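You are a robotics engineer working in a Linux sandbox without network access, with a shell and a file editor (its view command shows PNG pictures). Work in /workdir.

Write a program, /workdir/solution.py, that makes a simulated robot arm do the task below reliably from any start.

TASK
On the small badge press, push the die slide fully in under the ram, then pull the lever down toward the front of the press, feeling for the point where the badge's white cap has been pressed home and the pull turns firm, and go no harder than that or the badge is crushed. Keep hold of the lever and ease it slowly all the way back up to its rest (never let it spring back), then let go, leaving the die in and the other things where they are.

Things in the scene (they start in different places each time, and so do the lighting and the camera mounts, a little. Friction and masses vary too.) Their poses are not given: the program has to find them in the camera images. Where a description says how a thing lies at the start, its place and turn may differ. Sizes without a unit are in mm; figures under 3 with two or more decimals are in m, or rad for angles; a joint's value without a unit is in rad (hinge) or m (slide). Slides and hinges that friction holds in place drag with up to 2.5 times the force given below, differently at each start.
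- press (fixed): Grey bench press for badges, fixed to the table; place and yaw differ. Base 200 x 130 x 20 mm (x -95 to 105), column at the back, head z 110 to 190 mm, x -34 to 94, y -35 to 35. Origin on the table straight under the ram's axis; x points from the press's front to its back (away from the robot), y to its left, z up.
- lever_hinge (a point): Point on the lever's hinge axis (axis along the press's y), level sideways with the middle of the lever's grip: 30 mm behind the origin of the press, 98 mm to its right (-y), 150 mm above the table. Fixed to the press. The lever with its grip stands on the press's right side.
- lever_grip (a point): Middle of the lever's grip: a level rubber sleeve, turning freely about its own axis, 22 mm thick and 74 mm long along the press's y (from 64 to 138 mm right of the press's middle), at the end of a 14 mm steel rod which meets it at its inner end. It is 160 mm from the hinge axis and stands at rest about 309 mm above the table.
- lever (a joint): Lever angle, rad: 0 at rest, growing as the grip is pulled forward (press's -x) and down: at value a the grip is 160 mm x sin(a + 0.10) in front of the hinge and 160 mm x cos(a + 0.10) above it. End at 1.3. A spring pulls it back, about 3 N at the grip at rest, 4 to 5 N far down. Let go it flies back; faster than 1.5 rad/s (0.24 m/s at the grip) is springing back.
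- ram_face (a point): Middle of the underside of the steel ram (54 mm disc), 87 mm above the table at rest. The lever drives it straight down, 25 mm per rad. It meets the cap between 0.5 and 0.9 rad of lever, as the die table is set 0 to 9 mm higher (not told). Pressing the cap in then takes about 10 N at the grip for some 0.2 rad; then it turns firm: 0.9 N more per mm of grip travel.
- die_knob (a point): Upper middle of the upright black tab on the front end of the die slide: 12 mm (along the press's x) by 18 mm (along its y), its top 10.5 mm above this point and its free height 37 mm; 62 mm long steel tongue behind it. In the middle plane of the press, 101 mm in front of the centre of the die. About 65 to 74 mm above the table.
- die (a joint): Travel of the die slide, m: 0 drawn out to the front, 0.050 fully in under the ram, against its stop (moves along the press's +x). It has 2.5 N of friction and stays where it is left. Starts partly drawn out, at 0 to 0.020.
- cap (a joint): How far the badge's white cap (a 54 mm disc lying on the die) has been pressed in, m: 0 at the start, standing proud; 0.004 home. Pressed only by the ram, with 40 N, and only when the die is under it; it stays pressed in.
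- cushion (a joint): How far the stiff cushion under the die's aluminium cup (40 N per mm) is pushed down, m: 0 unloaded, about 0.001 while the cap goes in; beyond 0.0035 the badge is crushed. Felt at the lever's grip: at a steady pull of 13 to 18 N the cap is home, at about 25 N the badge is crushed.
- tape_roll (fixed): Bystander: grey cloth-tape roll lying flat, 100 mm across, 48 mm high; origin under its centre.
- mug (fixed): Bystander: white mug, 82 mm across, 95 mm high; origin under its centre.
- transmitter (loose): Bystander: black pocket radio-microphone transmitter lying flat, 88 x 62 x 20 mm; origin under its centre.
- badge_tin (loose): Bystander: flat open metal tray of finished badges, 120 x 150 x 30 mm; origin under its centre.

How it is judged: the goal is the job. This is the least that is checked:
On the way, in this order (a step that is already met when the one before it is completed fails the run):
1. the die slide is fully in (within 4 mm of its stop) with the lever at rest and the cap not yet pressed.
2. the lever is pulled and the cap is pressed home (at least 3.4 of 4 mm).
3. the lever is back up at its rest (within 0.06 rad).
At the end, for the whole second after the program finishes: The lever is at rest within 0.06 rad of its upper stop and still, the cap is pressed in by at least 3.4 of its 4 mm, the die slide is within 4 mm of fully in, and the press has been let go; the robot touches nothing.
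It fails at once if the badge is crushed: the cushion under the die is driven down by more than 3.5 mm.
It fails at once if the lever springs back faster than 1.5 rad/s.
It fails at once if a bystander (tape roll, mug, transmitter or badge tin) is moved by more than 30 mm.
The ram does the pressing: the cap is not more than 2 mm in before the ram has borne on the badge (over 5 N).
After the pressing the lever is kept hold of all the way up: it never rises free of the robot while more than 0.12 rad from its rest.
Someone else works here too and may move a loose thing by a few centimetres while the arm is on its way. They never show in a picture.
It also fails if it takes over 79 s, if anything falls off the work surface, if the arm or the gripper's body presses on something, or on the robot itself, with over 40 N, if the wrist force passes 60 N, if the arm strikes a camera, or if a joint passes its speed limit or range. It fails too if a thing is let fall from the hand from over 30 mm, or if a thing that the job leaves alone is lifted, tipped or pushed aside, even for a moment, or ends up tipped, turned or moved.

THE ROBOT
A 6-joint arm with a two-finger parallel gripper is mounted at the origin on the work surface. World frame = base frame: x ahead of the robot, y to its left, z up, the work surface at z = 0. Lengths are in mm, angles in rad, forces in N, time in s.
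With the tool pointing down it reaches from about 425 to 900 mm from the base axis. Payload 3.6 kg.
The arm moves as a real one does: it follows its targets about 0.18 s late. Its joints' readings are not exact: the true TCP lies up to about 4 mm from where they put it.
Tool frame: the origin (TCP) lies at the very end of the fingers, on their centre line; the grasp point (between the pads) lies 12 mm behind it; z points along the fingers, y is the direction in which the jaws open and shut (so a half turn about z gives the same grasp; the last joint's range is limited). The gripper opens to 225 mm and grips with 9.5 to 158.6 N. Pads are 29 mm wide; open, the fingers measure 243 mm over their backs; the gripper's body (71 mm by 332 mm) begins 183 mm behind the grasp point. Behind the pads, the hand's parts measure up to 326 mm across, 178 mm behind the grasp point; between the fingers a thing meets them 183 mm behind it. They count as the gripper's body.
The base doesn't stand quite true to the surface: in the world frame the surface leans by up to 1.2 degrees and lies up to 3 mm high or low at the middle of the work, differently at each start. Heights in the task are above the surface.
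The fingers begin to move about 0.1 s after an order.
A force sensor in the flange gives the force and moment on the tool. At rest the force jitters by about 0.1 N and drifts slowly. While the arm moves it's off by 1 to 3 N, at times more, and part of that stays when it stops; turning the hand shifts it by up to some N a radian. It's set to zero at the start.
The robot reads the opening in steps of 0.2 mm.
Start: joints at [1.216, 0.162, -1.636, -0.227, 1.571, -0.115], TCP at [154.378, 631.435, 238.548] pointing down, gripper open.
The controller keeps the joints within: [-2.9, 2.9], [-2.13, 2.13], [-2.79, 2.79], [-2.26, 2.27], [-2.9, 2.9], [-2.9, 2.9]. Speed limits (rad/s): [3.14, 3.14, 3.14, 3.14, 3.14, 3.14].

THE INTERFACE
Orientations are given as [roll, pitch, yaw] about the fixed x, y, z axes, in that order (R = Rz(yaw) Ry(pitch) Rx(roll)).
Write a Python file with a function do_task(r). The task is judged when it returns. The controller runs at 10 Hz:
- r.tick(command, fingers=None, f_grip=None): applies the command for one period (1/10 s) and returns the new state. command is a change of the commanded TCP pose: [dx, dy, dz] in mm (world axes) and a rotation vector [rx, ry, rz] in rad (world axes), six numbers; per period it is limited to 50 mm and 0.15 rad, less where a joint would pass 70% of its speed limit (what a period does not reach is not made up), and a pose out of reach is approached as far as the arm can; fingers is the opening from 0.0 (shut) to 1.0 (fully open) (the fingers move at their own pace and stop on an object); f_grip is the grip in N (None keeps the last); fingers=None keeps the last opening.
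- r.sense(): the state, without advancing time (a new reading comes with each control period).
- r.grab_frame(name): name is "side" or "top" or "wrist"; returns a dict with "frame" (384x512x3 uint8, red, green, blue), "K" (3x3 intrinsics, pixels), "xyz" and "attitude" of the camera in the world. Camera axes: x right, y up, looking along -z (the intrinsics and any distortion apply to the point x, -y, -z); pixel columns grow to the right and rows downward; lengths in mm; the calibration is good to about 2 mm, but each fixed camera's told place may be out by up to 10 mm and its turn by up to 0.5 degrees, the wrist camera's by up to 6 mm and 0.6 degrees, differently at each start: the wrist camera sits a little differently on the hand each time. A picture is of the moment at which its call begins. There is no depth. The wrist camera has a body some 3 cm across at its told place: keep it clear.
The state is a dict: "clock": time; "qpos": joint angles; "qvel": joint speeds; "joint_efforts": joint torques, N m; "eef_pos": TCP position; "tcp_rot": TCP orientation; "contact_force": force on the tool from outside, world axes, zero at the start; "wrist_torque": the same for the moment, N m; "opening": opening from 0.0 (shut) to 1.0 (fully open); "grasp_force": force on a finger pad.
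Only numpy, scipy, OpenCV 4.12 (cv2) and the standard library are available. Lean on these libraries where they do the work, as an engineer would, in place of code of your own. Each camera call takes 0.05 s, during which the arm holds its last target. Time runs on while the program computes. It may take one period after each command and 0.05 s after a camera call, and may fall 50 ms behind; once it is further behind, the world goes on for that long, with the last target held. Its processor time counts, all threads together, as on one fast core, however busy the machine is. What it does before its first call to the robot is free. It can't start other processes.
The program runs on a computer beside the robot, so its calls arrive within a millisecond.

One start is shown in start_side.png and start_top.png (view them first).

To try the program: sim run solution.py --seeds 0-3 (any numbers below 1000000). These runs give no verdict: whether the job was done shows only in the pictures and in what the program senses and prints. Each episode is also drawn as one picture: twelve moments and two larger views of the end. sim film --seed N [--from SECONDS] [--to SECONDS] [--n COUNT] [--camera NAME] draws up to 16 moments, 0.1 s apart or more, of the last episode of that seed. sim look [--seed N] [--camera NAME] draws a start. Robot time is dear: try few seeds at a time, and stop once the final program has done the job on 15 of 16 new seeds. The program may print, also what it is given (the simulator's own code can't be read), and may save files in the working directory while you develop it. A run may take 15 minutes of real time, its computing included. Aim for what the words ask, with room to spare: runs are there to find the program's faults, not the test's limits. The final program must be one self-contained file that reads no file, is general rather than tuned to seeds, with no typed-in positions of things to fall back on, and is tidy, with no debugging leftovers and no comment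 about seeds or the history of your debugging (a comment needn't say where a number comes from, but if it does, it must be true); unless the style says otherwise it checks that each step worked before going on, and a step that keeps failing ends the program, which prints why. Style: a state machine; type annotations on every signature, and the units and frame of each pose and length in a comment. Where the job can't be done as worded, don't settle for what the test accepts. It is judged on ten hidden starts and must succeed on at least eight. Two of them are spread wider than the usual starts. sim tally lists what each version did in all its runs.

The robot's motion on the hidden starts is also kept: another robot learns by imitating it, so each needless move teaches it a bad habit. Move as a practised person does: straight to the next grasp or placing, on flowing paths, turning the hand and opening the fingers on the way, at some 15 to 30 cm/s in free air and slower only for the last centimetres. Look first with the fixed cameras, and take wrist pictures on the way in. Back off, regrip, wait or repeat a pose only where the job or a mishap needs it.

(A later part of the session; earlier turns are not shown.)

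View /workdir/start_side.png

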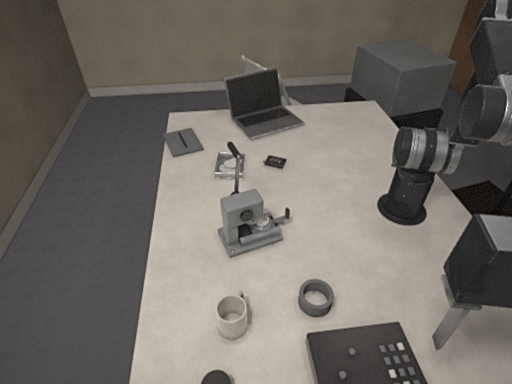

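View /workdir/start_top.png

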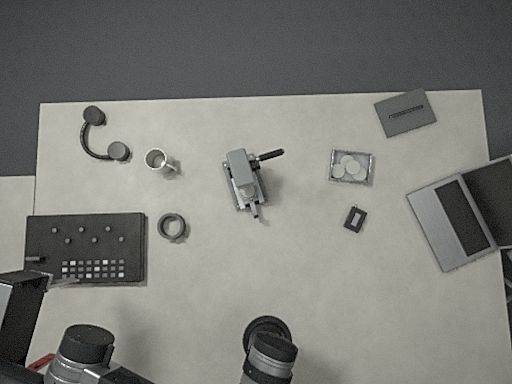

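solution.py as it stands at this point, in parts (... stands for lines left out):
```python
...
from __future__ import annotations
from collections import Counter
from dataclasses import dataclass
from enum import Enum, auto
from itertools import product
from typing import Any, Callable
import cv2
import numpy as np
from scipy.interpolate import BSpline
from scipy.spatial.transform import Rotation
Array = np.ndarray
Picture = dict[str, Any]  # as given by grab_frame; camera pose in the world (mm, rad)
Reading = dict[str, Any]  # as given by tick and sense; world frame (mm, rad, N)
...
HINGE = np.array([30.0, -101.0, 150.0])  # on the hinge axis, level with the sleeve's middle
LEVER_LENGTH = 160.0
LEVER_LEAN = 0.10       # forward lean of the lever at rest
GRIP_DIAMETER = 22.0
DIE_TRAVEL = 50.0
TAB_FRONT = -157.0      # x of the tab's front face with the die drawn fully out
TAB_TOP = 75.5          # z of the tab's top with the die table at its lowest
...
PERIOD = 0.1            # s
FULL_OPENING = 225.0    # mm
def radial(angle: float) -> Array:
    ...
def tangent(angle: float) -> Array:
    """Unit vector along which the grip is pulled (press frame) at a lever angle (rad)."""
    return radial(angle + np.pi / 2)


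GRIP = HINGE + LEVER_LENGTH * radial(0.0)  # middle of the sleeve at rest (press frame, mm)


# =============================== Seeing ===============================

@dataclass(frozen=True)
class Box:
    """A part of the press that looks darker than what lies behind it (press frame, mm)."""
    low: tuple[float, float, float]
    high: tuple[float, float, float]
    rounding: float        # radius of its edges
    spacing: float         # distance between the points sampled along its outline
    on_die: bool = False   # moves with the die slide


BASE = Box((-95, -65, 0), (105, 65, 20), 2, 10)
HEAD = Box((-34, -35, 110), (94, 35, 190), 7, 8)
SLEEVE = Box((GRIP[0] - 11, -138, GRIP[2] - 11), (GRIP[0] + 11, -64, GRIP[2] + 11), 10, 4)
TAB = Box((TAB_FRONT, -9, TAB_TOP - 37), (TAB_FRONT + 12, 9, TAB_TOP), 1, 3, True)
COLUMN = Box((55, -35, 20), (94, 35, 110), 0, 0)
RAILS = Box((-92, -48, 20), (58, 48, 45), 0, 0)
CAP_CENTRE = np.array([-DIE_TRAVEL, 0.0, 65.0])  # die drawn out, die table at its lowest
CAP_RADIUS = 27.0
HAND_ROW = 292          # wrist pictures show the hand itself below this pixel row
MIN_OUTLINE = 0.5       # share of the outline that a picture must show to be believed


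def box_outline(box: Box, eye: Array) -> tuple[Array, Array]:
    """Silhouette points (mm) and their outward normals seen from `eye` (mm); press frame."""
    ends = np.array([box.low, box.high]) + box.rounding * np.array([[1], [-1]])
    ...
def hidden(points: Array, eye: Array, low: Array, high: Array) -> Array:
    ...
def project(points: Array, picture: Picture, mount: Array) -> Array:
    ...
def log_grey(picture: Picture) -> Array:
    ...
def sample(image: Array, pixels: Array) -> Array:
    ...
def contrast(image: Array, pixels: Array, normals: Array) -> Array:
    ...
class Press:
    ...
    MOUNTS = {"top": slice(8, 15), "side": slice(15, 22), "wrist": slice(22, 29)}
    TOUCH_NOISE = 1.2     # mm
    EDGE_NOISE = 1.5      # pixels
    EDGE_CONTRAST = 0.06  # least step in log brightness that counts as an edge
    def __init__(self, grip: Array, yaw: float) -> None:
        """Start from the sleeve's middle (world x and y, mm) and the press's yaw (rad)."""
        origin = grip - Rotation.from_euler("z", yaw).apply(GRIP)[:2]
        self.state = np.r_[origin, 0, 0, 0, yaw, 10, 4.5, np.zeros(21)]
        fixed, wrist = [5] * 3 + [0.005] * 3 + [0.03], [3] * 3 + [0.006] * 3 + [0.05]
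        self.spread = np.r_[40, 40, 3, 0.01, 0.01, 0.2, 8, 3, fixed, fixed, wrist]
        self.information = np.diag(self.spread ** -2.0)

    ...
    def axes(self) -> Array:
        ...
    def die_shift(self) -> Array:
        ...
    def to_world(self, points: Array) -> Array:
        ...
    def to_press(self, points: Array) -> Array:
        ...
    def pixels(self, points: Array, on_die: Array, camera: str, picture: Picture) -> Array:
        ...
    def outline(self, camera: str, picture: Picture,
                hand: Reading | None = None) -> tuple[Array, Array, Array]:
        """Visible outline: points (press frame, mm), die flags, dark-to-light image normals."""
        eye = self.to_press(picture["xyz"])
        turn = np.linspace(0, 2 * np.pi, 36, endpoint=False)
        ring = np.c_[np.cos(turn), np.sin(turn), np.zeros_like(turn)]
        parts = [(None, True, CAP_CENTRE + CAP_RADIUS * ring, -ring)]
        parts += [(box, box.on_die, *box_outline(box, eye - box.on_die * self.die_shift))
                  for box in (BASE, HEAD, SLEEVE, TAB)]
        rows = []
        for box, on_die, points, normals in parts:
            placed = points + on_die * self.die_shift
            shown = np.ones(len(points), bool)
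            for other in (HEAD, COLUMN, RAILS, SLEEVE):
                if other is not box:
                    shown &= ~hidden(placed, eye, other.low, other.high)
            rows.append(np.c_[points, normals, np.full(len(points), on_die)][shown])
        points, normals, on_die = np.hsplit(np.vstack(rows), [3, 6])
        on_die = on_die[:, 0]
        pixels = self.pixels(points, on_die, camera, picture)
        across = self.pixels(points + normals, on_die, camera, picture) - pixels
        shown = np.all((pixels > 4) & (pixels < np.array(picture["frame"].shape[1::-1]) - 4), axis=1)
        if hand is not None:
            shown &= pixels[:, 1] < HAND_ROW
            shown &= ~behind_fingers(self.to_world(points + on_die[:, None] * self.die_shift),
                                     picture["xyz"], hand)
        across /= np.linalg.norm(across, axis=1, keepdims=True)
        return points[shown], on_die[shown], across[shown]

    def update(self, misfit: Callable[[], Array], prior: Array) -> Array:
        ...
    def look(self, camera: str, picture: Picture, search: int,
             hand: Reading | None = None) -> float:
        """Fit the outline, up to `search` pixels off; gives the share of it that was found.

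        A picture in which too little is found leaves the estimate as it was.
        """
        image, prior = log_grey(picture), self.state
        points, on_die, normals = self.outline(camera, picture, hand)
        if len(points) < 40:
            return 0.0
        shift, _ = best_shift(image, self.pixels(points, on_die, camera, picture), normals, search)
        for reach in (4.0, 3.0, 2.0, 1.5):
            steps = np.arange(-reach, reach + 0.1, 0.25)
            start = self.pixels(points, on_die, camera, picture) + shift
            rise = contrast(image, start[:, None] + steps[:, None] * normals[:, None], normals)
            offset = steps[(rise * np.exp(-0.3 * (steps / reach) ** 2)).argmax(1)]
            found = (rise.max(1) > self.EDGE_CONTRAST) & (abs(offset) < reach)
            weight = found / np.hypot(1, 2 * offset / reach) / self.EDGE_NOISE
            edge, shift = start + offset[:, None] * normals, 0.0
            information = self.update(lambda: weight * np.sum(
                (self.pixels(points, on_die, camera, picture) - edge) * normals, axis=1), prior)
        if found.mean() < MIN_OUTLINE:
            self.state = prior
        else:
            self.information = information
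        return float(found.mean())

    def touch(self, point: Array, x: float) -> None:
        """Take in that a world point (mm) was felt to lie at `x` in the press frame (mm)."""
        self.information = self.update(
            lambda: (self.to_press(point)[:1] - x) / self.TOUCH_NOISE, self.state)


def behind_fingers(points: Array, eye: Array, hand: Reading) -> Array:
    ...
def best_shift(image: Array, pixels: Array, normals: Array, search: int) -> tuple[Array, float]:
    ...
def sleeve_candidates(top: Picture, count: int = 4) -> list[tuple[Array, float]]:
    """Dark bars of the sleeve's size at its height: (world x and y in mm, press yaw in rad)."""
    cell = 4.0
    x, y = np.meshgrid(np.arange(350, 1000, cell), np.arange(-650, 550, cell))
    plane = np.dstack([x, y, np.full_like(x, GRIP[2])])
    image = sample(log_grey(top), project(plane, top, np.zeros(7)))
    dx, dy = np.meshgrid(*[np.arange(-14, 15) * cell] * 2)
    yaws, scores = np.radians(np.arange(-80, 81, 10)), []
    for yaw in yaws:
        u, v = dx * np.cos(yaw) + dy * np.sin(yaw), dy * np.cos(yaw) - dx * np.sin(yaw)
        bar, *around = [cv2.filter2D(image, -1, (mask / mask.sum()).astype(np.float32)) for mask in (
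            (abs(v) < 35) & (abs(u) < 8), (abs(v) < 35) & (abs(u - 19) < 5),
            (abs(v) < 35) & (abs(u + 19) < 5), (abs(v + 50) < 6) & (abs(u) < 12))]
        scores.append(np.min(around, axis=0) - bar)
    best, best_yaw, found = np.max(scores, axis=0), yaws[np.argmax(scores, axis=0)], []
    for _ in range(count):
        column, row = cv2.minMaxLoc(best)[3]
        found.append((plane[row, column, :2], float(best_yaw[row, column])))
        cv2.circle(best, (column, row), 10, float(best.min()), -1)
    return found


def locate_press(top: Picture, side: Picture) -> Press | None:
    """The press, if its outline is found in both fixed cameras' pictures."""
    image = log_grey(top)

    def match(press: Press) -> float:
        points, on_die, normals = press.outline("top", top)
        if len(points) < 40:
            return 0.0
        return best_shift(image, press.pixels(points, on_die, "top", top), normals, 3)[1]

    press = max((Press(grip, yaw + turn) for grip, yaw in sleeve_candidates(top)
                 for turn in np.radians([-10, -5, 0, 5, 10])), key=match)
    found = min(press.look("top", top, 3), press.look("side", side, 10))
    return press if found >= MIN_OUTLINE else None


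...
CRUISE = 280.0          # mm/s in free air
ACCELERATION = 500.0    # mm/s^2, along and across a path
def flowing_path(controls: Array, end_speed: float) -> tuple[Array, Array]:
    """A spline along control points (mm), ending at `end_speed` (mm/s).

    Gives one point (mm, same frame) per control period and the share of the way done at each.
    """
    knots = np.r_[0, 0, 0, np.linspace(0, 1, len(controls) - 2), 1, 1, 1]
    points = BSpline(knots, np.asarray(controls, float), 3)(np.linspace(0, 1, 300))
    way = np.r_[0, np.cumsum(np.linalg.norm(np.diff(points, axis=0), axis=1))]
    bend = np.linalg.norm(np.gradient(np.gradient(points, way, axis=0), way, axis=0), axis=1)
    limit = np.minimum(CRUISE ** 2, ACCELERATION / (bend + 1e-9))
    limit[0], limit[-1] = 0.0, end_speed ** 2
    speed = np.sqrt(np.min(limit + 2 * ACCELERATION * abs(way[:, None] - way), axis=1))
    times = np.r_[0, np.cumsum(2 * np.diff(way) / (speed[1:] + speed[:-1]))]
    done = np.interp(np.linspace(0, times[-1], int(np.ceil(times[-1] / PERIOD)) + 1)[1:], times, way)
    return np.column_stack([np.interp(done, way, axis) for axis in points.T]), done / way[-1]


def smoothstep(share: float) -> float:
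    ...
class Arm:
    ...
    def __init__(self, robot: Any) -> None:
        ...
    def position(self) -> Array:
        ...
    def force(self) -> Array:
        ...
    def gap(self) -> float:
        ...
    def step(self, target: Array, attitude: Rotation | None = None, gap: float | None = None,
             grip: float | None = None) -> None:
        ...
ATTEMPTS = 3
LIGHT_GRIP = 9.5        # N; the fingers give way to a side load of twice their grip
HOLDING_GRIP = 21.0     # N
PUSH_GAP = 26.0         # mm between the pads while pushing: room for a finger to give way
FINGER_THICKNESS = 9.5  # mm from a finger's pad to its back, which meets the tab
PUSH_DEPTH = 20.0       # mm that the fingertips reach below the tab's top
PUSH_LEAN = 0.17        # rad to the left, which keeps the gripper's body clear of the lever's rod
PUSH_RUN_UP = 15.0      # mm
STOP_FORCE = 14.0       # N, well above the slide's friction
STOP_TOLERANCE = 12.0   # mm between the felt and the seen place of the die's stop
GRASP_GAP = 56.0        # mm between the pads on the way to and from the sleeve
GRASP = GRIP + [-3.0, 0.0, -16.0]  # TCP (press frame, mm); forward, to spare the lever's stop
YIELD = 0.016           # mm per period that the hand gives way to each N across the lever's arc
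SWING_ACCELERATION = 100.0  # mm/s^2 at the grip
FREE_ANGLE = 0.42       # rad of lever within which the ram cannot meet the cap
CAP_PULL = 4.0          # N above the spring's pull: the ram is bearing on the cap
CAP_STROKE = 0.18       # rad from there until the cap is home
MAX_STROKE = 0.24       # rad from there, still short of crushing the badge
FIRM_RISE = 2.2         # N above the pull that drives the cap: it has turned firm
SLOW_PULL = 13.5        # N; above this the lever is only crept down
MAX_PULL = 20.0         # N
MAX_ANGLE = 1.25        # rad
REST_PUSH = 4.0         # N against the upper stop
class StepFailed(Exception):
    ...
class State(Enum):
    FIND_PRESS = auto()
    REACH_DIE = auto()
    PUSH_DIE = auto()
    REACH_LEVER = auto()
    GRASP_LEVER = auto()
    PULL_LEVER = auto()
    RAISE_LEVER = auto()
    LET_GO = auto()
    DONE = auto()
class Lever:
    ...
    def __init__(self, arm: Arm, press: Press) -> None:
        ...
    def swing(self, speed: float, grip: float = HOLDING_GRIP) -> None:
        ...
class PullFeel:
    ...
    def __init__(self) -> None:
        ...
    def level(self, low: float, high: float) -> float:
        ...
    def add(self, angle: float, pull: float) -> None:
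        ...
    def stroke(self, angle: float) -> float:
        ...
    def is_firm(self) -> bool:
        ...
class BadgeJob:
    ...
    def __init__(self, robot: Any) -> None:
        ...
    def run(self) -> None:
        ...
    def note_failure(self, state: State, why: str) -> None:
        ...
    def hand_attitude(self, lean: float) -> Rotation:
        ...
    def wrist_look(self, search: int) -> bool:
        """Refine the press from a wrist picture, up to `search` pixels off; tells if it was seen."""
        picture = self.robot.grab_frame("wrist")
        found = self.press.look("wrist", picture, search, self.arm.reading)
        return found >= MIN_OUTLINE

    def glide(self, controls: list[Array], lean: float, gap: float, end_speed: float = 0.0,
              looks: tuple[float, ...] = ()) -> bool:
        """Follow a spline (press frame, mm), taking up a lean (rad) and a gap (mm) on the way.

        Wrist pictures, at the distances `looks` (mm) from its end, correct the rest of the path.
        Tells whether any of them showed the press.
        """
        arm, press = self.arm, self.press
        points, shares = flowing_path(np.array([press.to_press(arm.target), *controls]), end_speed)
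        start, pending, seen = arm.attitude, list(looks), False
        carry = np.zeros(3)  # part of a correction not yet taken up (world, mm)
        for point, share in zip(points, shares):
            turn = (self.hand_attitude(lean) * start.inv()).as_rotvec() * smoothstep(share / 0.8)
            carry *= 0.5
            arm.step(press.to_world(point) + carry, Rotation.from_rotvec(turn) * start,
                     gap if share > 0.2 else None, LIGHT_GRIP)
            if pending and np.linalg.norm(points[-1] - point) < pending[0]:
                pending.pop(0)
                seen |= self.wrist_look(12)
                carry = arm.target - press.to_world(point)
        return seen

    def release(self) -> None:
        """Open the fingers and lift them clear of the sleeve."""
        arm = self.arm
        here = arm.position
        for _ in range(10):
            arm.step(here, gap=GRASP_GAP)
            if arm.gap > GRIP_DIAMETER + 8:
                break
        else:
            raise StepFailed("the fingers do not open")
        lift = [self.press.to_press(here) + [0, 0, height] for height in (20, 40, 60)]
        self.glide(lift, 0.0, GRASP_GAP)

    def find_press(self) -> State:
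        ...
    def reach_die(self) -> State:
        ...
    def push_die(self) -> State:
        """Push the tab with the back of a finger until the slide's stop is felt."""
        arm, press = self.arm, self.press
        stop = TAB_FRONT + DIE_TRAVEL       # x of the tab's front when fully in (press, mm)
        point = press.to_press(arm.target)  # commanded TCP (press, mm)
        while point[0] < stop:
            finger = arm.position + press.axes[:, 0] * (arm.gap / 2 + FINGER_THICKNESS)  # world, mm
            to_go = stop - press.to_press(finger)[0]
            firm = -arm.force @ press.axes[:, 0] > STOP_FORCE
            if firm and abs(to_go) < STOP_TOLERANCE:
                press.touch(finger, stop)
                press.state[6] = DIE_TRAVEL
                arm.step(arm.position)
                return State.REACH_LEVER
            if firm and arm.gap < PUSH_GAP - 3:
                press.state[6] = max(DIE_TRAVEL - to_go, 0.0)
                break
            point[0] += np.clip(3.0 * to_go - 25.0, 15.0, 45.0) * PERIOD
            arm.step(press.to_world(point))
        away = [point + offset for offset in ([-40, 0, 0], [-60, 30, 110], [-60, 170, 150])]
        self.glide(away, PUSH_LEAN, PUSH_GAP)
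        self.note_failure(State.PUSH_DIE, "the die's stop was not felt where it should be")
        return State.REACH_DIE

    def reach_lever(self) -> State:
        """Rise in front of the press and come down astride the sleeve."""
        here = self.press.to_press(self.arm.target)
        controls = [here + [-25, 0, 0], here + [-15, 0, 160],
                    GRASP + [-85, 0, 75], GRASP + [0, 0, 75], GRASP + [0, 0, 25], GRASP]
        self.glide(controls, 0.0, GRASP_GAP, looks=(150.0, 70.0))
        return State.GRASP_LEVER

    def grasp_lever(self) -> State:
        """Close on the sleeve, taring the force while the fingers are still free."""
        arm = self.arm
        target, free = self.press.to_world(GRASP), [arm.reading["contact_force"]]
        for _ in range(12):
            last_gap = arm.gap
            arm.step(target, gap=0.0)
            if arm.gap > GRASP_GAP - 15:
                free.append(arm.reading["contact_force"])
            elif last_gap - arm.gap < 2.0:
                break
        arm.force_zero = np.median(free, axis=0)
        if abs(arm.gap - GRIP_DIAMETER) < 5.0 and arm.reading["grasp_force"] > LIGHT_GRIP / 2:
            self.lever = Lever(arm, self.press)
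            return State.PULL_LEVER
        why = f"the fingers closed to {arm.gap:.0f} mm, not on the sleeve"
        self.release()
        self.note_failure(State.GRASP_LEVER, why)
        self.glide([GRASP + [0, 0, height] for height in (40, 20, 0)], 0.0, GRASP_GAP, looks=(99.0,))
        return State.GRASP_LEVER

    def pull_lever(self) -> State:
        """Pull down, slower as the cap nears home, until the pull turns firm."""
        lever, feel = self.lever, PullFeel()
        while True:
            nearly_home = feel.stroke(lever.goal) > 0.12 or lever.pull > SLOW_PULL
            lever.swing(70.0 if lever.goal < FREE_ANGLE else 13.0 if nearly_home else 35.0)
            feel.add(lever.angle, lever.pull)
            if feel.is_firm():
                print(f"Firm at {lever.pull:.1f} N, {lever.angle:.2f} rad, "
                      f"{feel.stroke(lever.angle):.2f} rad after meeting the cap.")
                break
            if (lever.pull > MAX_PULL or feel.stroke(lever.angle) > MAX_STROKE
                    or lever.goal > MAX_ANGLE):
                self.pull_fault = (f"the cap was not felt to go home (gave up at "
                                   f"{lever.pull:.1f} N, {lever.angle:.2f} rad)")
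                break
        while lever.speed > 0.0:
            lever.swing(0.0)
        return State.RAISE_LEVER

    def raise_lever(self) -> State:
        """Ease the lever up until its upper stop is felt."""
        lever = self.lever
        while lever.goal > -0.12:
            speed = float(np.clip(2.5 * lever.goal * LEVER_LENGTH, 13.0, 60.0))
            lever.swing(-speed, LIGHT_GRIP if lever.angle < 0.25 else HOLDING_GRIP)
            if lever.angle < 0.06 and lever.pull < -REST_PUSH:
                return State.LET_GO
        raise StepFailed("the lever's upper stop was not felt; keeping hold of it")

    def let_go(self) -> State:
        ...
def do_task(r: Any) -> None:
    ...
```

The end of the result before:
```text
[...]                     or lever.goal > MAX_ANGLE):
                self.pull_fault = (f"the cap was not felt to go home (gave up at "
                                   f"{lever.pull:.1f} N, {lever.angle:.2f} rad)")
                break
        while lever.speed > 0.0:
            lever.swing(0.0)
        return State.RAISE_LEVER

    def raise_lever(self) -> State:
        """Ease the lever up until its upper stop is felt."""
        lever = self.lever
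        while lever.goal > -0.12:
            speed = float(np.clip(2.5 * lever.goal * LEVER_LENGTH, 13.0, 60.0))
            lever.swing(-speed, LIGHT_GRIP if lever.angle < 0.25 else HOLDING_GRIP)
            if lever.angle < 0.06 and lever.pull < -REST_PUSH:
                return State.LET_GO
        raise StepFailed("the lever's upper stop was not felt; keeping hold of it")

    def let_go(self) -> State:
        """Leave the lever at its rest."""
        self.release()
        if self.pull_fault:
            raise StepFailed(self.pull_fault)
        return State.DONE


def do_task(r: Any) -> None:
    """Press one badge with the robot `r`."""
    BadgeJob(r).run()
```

```bash
cd /workdir; python3 - <<'E'
s=open('solution.py').read()
def rep(a,b):
    global s
    assert a in s,a
    s=s.replace(a,b)
rep('press.look("side", side, 10)','press.look("side", side, 14)');rep('self.wrist_look(12)','self.wrist_look(16)')
rep('''    """A part of the press that looks darker than what lies behind it (press frame, mm)."""''','''    """A part of the press, darker than what lies behind it (press frame, mm)."""''')
rep('''COLUMN = Box((55, -35, 20), (94, 35, 110), 0, 0)
RAILS = Box((-92, -48, 20), (58, 48, 45), 0, 0)''','''COLUMN = Box((55, -35, 20), (94, 35, 110), 0, 0)  # not fitted: only hides other parts
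RAILS = Box((-92, -48, 20), (58, 48, 45), 0, 0)   # likewise''')
rep('''# die drawn out, die table at its lowest
CAP_RADIUS = 27.0
''','''# press frame, mm; die drawn out and lowest
CAP_RADIUS = 27.0       # mm
''')
rep('''        fixed, wrist = [5]''','''        # Standard deviations before any picture, in the state's order and units.
        fixed, wrist = [5]''')
rep('''        shown = np.all((pixels > 4) & (pixels < np.array(picture["frame"].shape[1::-1]) - 4), axis=1)''','''        size = np.array(picture["frame"].shape[1::-1])
        shown = np.all((pixels > 4) & (pixels < size - 4), axis=1)''')
rep('''        for reach in (4.0, 3.0, 2.0, 1.5):
''','''
        def misfit() -> Array:
            away = self.pixels(points, on_die, camera, picture) - edge
            return weight * np.sum(away * normals, axis=1)

        for reach in (4.0, 3.0, 2.0, 1.5):  # pixels searched to either side of the outline
''')
rep('''self.update(lambda: weight * np.sum(
                (self.pixels(points, on_die, camera, picture) - edge) * normals, axis=1), prior)''','self.update(misfit, prior)')
rep('''        self.information = self.update(
            lambda: (self.to_press(point)[:1] - x) / self.TOUCH_NOISE, self.state)
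''','''        def misfit() -> Array:
            return (self.to_press(point)[:1] - x) / self.TOUCH_NOISE

        self.information = self.update(misfit, self.state)

    def set_die(self, travel: float) -> None:
        """Take in that the die has been pushed to `travel` (mm from drawn out)."""
        self.state[6] = travel
''')
rep('press.state[6] = DIE_TRAVEL','press.set_die(DIE_TRAVEL)');rep('press.state[6] = max(DIE_TRAVEL - to_go, 0.0)','press.set_die(max(DIE_TRAVEL - to_go, 0.0))')
rep('    cell = 4.0\n','    cell = 4.0  # mm; the picture is resampled on a level grid over the arm\'s reach (world)\n')
rep('''        bar, *around = [cv2.filter2D(image, -1, (mask / mask.sum()).astype(np.float32)) for mask in (
            (abs(v) < 35) & (abs(u) < 8), (abs(v) < 35) & (abs(u - 19) < 5),
            (abs(v) < 35) & (abs(u + 19) < 5), (abs(v + 50) < 6) & (abs(u) < 12))]
''','''        # The bar, its two flanks and the patch beyond its outer end (press x and y, mm).
        masks = ((abs(v) < 35) & (abs(u) < 8), (abs(v) < 35) & (abs(u - 19) < 5),
                 (abs(v) < 35) & (abs(u + 19) < 5), (abs(v + 50) < 6) & (abs(u) < 12))
        bar, *around = [cv2.filter2D(image, -1, (m / m.sum()).astype(np.float32)) for m in masks]
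''')
rep('''    done = np.interp(np.linspace(0, times[-1], int(np.ceil(times[-1] / PERIOD)) + 1)[1:], times, way)''','''    ticks = np.linspace(0, times[-1], int(np.ceil(times[-1] / PERIOD)) + 1)[1:]
    done = np.interp(ticks, times, way)''')
rep('''up to `search` pixels off; tells if it was seen."""
        picture = self.robot.grab_frame("wrist")
        found = self.press.look("wrist", picture, search, self.arm.reading)
        return found >= MIN_OUTLINE''','''up to `search` pixels off; true if seen."""
        picture = self.robot.grab_frame("wrist")
        return self.press.look("wrist", picture, search, self.arm.reading) >= MIN_OUTLINE''')
rep('''        self.glide([GRASP + [0, 0, height] for height in (40, 20, 0)], 0.0, GRASP_GAP, looks=(99.0,))''','''        descent = [GRASP + [0, 0, height] for height in (40, 20, 0)]  # press, mm
        self.glide(descent, 0.0, GRASP_GAP, looks=(np.inf,))''')
rep('''        here = arm.position
''','''        here = arm.position  # world, mm
''')
rep('''for height in (20, 40, 60)]
''','''for height in (20, 40, 60)]  # press, mm
''')
rep('''        here = self.press.to_press(self.arm.target)
''','''        here = self.press.to_press(self.arm.target)  # press, mm, as are the controls
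''')
rep('''        away = [point''','''        # Missed or jammed: draw back, up and to the left (press, mm) for a fresh approach.
        away = [point''')
rep('''        target, free = self.press.to_world(GRASP), [arm.reading["contact_force"]]''','''        target = self.press.to_world(GRASP)     # world, mm
        free = [arm.reading["contact_force"]]   # world, N''')
rep('''            point[0] += np.clip(3.0 * to_go - 25.0, 15.0, 45.0) * PERIOD''','''            point[0] += np.clip(3.0 * to_go - 25.0, 15.0, 45.0) * PERIOD  # mm/s, slow at the end''')
rep('''            lever.swing(70.0 if lever.goal < FREE_ANGLE else 13.0 if nearly_home else 35.0)''','''            lever.swing(70.0 if lever.goal < FREE_ANGLE else 13.0 if nearly_home else 35.0)  # mm/s''')
rep('13.0, 60.0))','13.0, 60.0))  # mm/s')
open('solution.py','w').write(s)
E
awk 'length>100{print FNR}' solution.py; sim run solution.py --seeds 100-115
```

```text
seed 100: ran (17.74 s, 0.14 s of it while the program computed)
  peaks (forces smoothed over 0.04 s; joint_speed as a share of its limit): {'wrist_N': 31.16, 'joint_speed': 0.2}
  printed:
    Firm at 13.5 N, 0.83 rad, 0.21 rad after meeting the cap.
    Done: die in, cap pressed home, lever back at rest.
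seed 101: ran (17.98 s, 0.38 s of it while the program computed)
  peaks (forces smoothed over 0.04 s; joint_speed as a share of its limit): {'wrist_N': 28.2, 'joint_speed': 0.36}
  printed:
    Firm at 14.5 N, 0.80 rad, 0.21 rad after meeting the cap.
    Done: die in, cap pressed home, lever back at rest.
seed 102: ran (17.24 s, 0.14 s of it while the program computed)
  peaks (forces smoothed over 0.04 s; joint_speed as a share of its limit): {'wrist_N': 26.92, 'joint_speed': 0.33}
  printed:
    Firm at 13.6 N, 0.79 rad, 0.20 rad after meeting the cap.
    Done: die in, cap pressed home, lever back at rest.
seed 103: ran (19.13 s, 0.23 s of it while the program computed)
  peaks (forces smoothed over 0.04 s; joint_speed as a share of its limit): {'wrist_N': 23.73, 'joint_speed': 0.38}
  printed:
    Firm at 14.2 N, 1.01 rad, 0.21 rad after meeting the cap.
    Done: die in, cap pressed home, lever back at rest.
seed 104: ran (17.87 s, 0.17 s of it while the program computed)
  peaks (forces smoothed over 0.04 s; joint_speed as a share of its limit): {'wrist_N': 25.91, 'joint_speed': 0.25}
  printed:
    Firm at 13.7 N, 0.85 rad, 0.21 rad after meeting the cap.
    Done: die in, cap pressed home, lever back at rest.
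seed 105: ran (16.77 s, 0.17 s of it while the program computed)
  peaks (forces smoothed over 0.04 s; joint_speed as a share of its limit): {'wrist_N': 26.81, 'joint_speed': 0.28}
  printed:
    Firm at 13.0 N, 0.80 rad, 0.20 rad after meeting the cap.
    Done: die in, cap pressed home, lever back at rest.
seed 106: ran (19.27 s, 0.17 s of it while the program computed)
  peaks (forces smoothed over 0.04 s; joint_speed as a share of its limit): {'wrist_N': 27.8, 'joint_speed': 0.27}
  printed:
    Firm at 14.6 N, 0.99 rad, 0.21 rad after meeting the cap.
    Done: die in, cap pressed home, lever back at rest.
seed 107: ran (19.37 s, 0.17 s of it while the program computed)
  peaks (forces smoothed over 0.04 s; joint_speed as a share of its limit): {'wrist_N': 30.21, 'joint_speed': 0.3}
  printed:
    Firm at 13.4 N, 0.96 rad, 0.21 rad after meeting the cap.
    Done: die in, cap pressed home, lever back at rest.
seed 108: ran (18.85 s, 0.15 s of it while the program computed)
  peaks (forces smoothed over 0.04 s; joint_speed as a share of its limit): {'wrist_N': 27.9, 'joint_speed': 0.28}
  printed:
    Firm at 13.9 N, 0.95 rad, 0.21 rad after meeting the cap.
    Done: die in, cap pressed home, lever back at rest.
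seed 109: ran (18.72 s, 0.12 s of it while the program computed)
  peaks (forces smoothed over 0.04 s; joint_speed as a share of its limit): {'wrist_N': 21.95, 'joint_speed': 0.27}
  printed:
    Firm at 15.0 N, 1.07 rad, 0.21 rad after meeting the cap.
    Done: die in, cap pressed home, lever back at rest.
seed 110: ran (20.78 s, 0.18 s of it while the program computed)
  peaks (forces smoothed over 0.04 s; joint_speed as a share of its limit): {'wrist_N': 22.39, 'joint_speed': 0.34}
  printed:
    Firm at 15.3 N, 1.11 rad, 0.22 rad after meeting the cap.
    Done: die in, cap pressed home, lever back at rest.
seed 111: ran (17.65 s, 0.15 s of it while the program computed)
  peaks (forces smoothed over 0.04 s; joint_speed as a share of its limit): {'wrist_N': 26.42, 'joint_speed': 0.29}
  printed:
    Firm at 13.8 N, 0.82 rad, 0.21 rad after meeting the cap.
    Done: die in, cap pressed home, lever back at rest.
seed 112: ran (17.46 s, 0.16 s of it while the program computed)
  peaks (forces smoothed over 0.04 s; joint_speed as a share of its limit): {'wrist_N': 29.76, 'joint_speed': 0.24}
  printed:
    Firm at 13.5 N, 0.82 rad, 0.20 rad after meeting the cap.
    Done: die in, cap pressed home, lever back at rest.
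seed 113: ran (18.52 s, 0.12 s of it while the program computed)
  peaks (forces smoothed over 0.04 s; joint_speed as a share of its limit): {'wrist_N': 31.93, 'joint_speed': 0.3}
  printed:
    Firm at 13.7 N, 0.94 rad, 0.21 rad after meeting the cap.
    Done: die in, cap pressed home, lever back at rest.
seed 114: ran (19.51 s, 0.31 s of it while the program computed)
  peaks (forces smoothed over 0.04 s; joint_speed as a share of its limit): {'wrist_N': 28.41, 'joint_speed': 0.31}
  printed:
    Firm at 14.5 N, 0.97 rad, 0.21 rad after meeting the cap.
    Done: die in, cap pressed home, lever back at rest.
seed 115: ran (18.79 s, 0.19 s of it while the program computed)
  peaks (forces smoothed over 0.04 s; joint_speed as a share of its limit): {'wrist_N': 27.24, 'joint_speed': 0.3}
  printed:
    Firm at 14.6 N, 0.90 rad, 0.21 rad after meeting the cap.
    Done: die in, cap pressed home, lever back at rest.
seed 100 drawn, picture: /workdir/pics/film_45_100.png
seed 101 drawn, picture: /workdir/pics/film_45_101.png
seed 102 drawn, picture: /workdir/pics/film_45_102.png
seed 103 drawn, picture: /workdir/pics/film_45_103.png
seed 104 drawn, picture: /workdir/pics/film_45_104.png
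seed 105 drawn, picture: /workdir/pics/film_45_105.png
seed 106 drawn, picture: /workdir/pics/film_45_106.png
seed 107 drawn, picture: /workdir/pics/film_45_107.png
seed 108 drawn, picture: /workdir/pics/film_45_108.png
seed 109 drawn, picture: /workdir/pics/film_45_109.png
seed 110 drawn, picture: /workdir/pics/film_45_110.png
seed 111 drawn, picture: /workdir/pics/film_45_111.png
seed 112 drawn, picture: /workdir/pics/film_45_112.png
seed 113 drawn, picture: /workdir/pics/film_45_113.png
seed 114 drawn, picture: /workdir/pics/film_45_114.png
seed 115 drawn, picture: /workdir/pics/film_45_115.png
16 run
```

```bash
cd /workdir; python3 - <<'E'
import cv2,numpy as np
ims=[cv2.imread(f'pics/film_45_{k}.png') for k in range(100,116)]
w=[cv2.resize(i[735:1005,170:450],None,fx=1.5,fy=1.5) for i in ims]
cv2.imwrite('z.png',np.vstack([np.hstack(w[i:i+4]) for i in range(0,16,4)]))
p=[np.hstack([i[0:225,0:300],i[450:675,900:1200]]) for i in ims]
cv2.imwrite('w.png',np.vstack([np.hstack(p[i:i+2]) for i in range(0,16,2)]))
E
sim tally
```

View /workdir/z.png

View /workdir/w.png

```text
version 1, probe.py: 2 runs, on seeds 0-1; peak wrist force 0 N, highest fall 0 mm, largest shift of a thing to be left alone 0 mm
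version 2, probe.py: 10 runs, on seeds 2-11; peak wrist force 0 N, highest fall 0 mm, largest shift of a thing to be left alone 0 mm
version 3, probe2.py: 2 runs, on seeds 0-1; peak wrist force 3 N, highest fall 0 mm, largest shift of a thing to be left alone 0 mm
version 4, dev.py: 1 runs, on seeds 0; peak wrist force 62 N, highest fall 0 mm, largest shift of a thing to be left alone 0 mm
version 5, dev.py: 1 runs, on seeds 0; peak wrist force 36 N, highest fall 0 mm, largest shift of a thing to be left alone 0 mm
version 6, dev.py: 1 runs, on seeds 0; peak wrist force 34 N, highest fall 0 mm, largest shift of a thing to be left alone 0 mm
version 7, dev.py: 4 runs, on seeds 1-4; peak wrist force 33 N, highest fall 0 mm, largest shift of a thing to be left alone 0 mm
version 8, probe3.py: 1 runs, on seeds 7; peak wrist force 3 N, highest fall 0 mm, largest shift of a thing to be left alone 0 mm
version 9, fault.py: 1 runs, on seeds 5; peak wrist force 32 N, highest fall 0 mm, largest shift of a thing to be left alone 0 mm
version 10, dev.py: 6 runs, on seeds 6-11; peak wrist force 30 N, highest fall 0 mm, largest shift of a thing to be left alone 0 mm
version 11, solution.py as it stands: 16 runs, on seeds 100-115; peak wrist force 32 N, highest fall 0 mm, largest shift of a thing to be left alone 0 mm
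```

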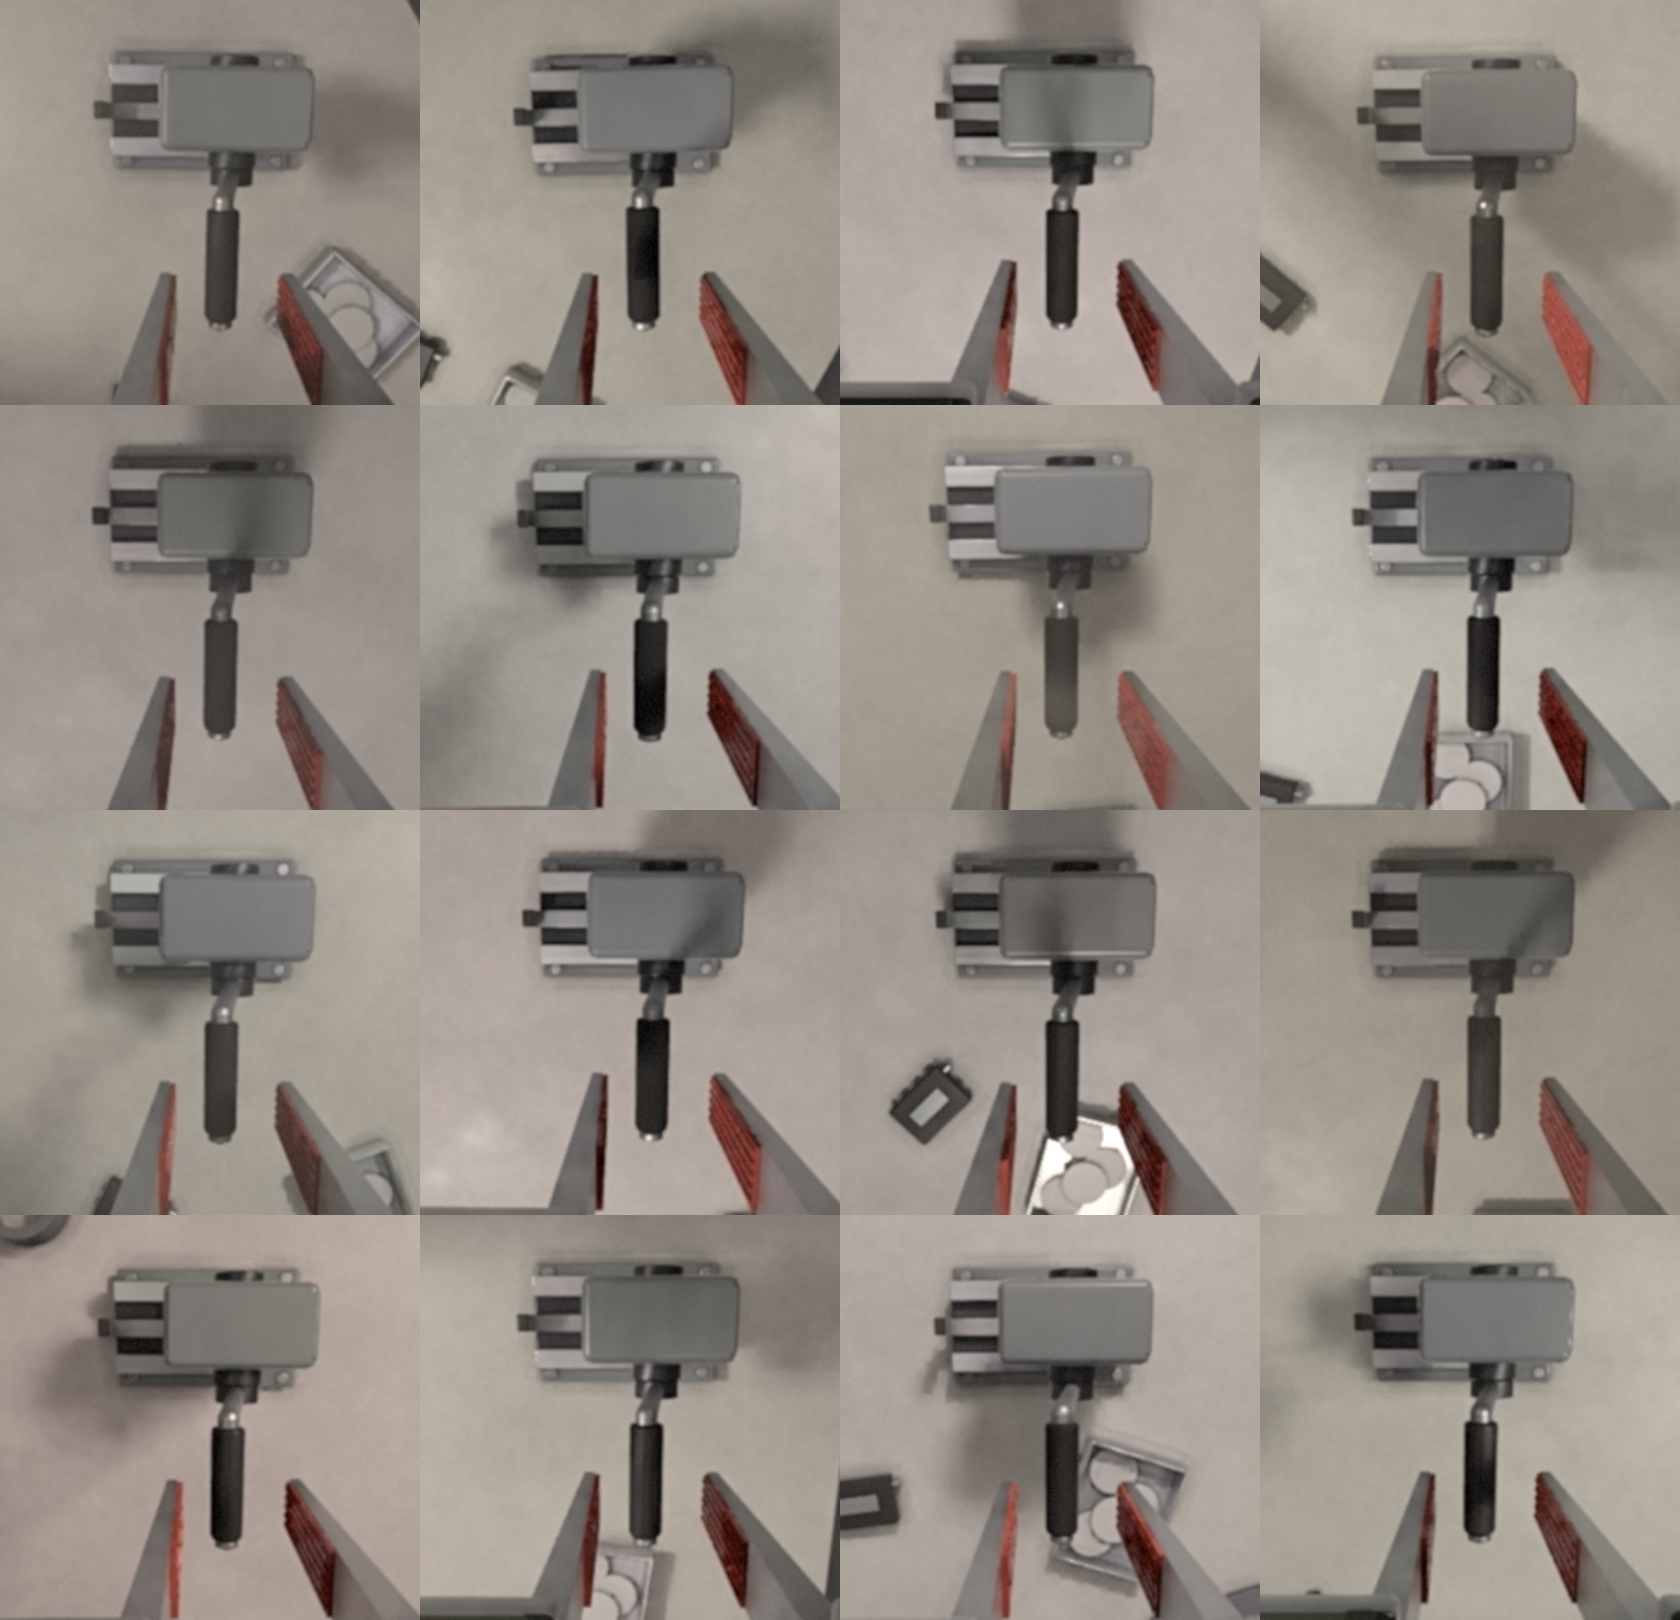

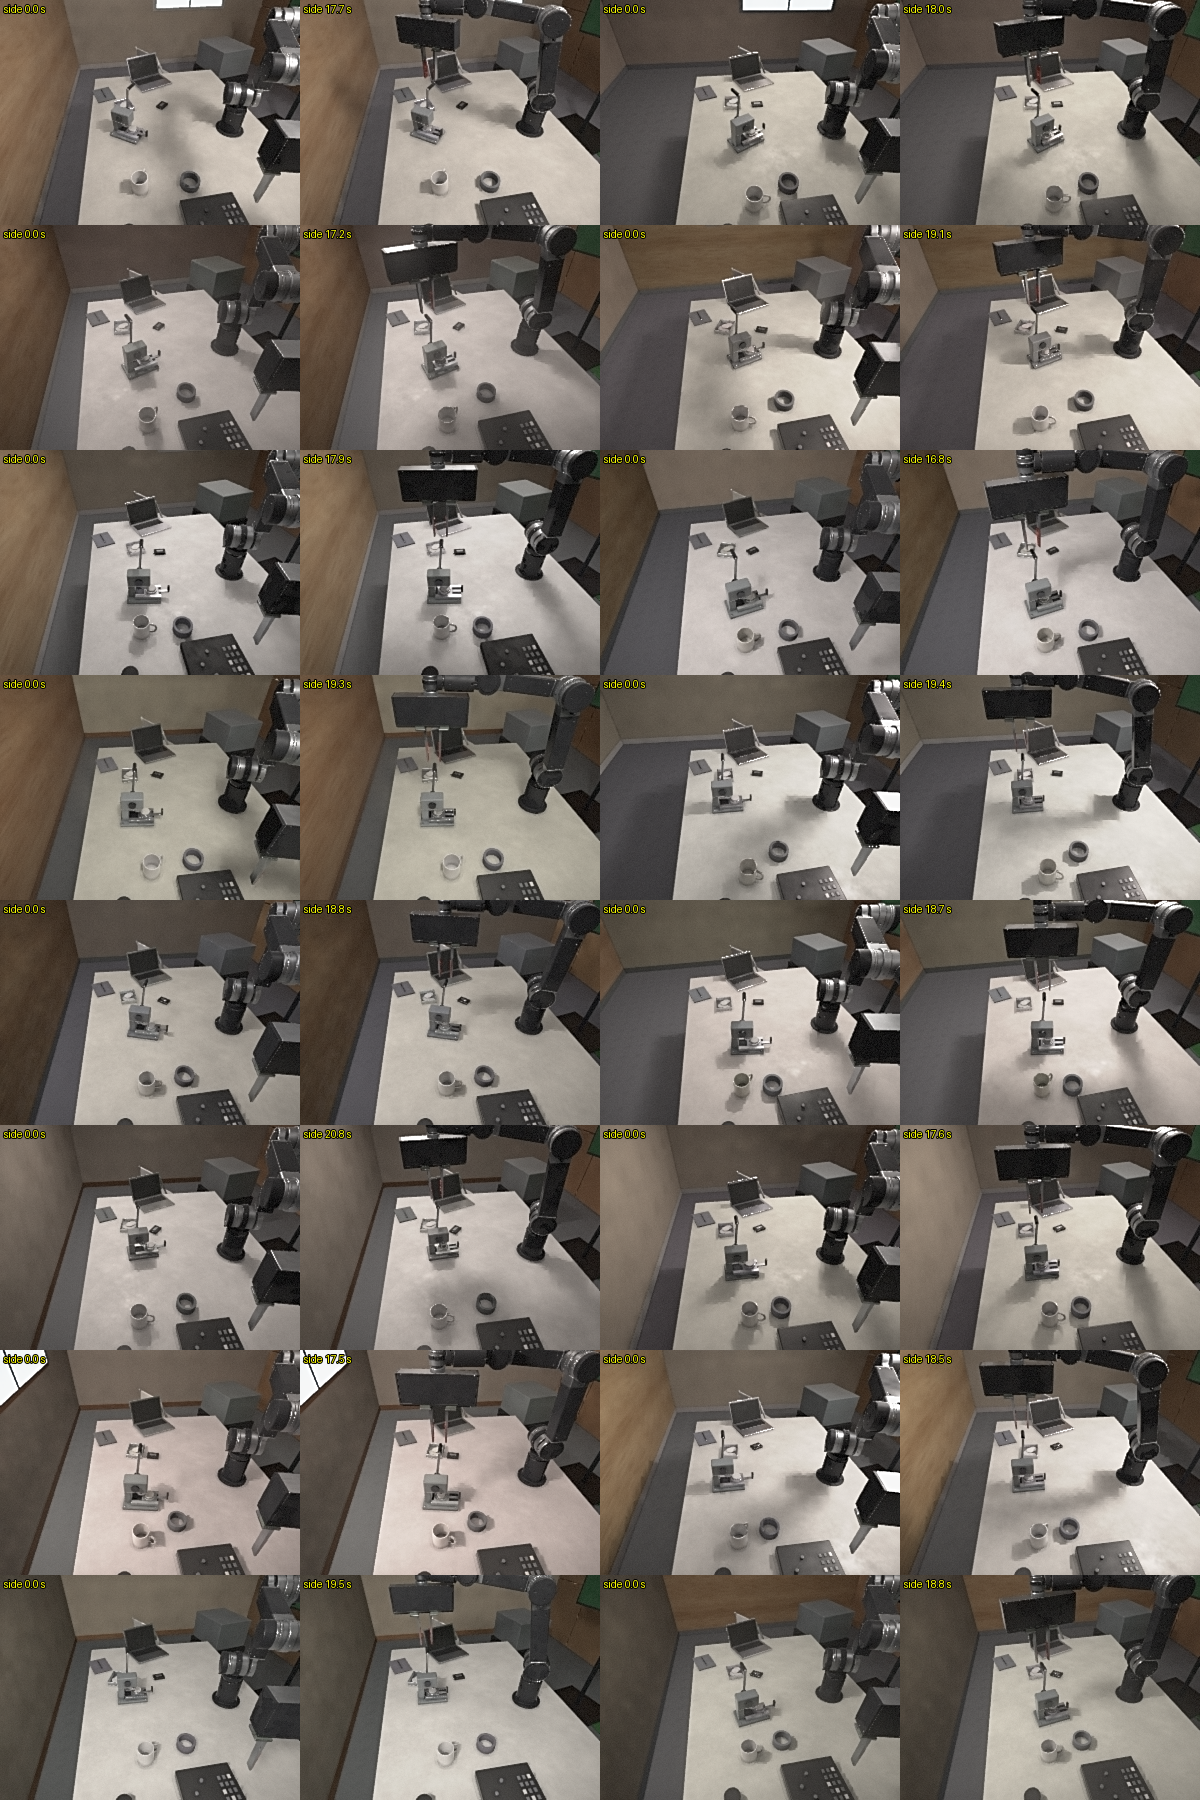

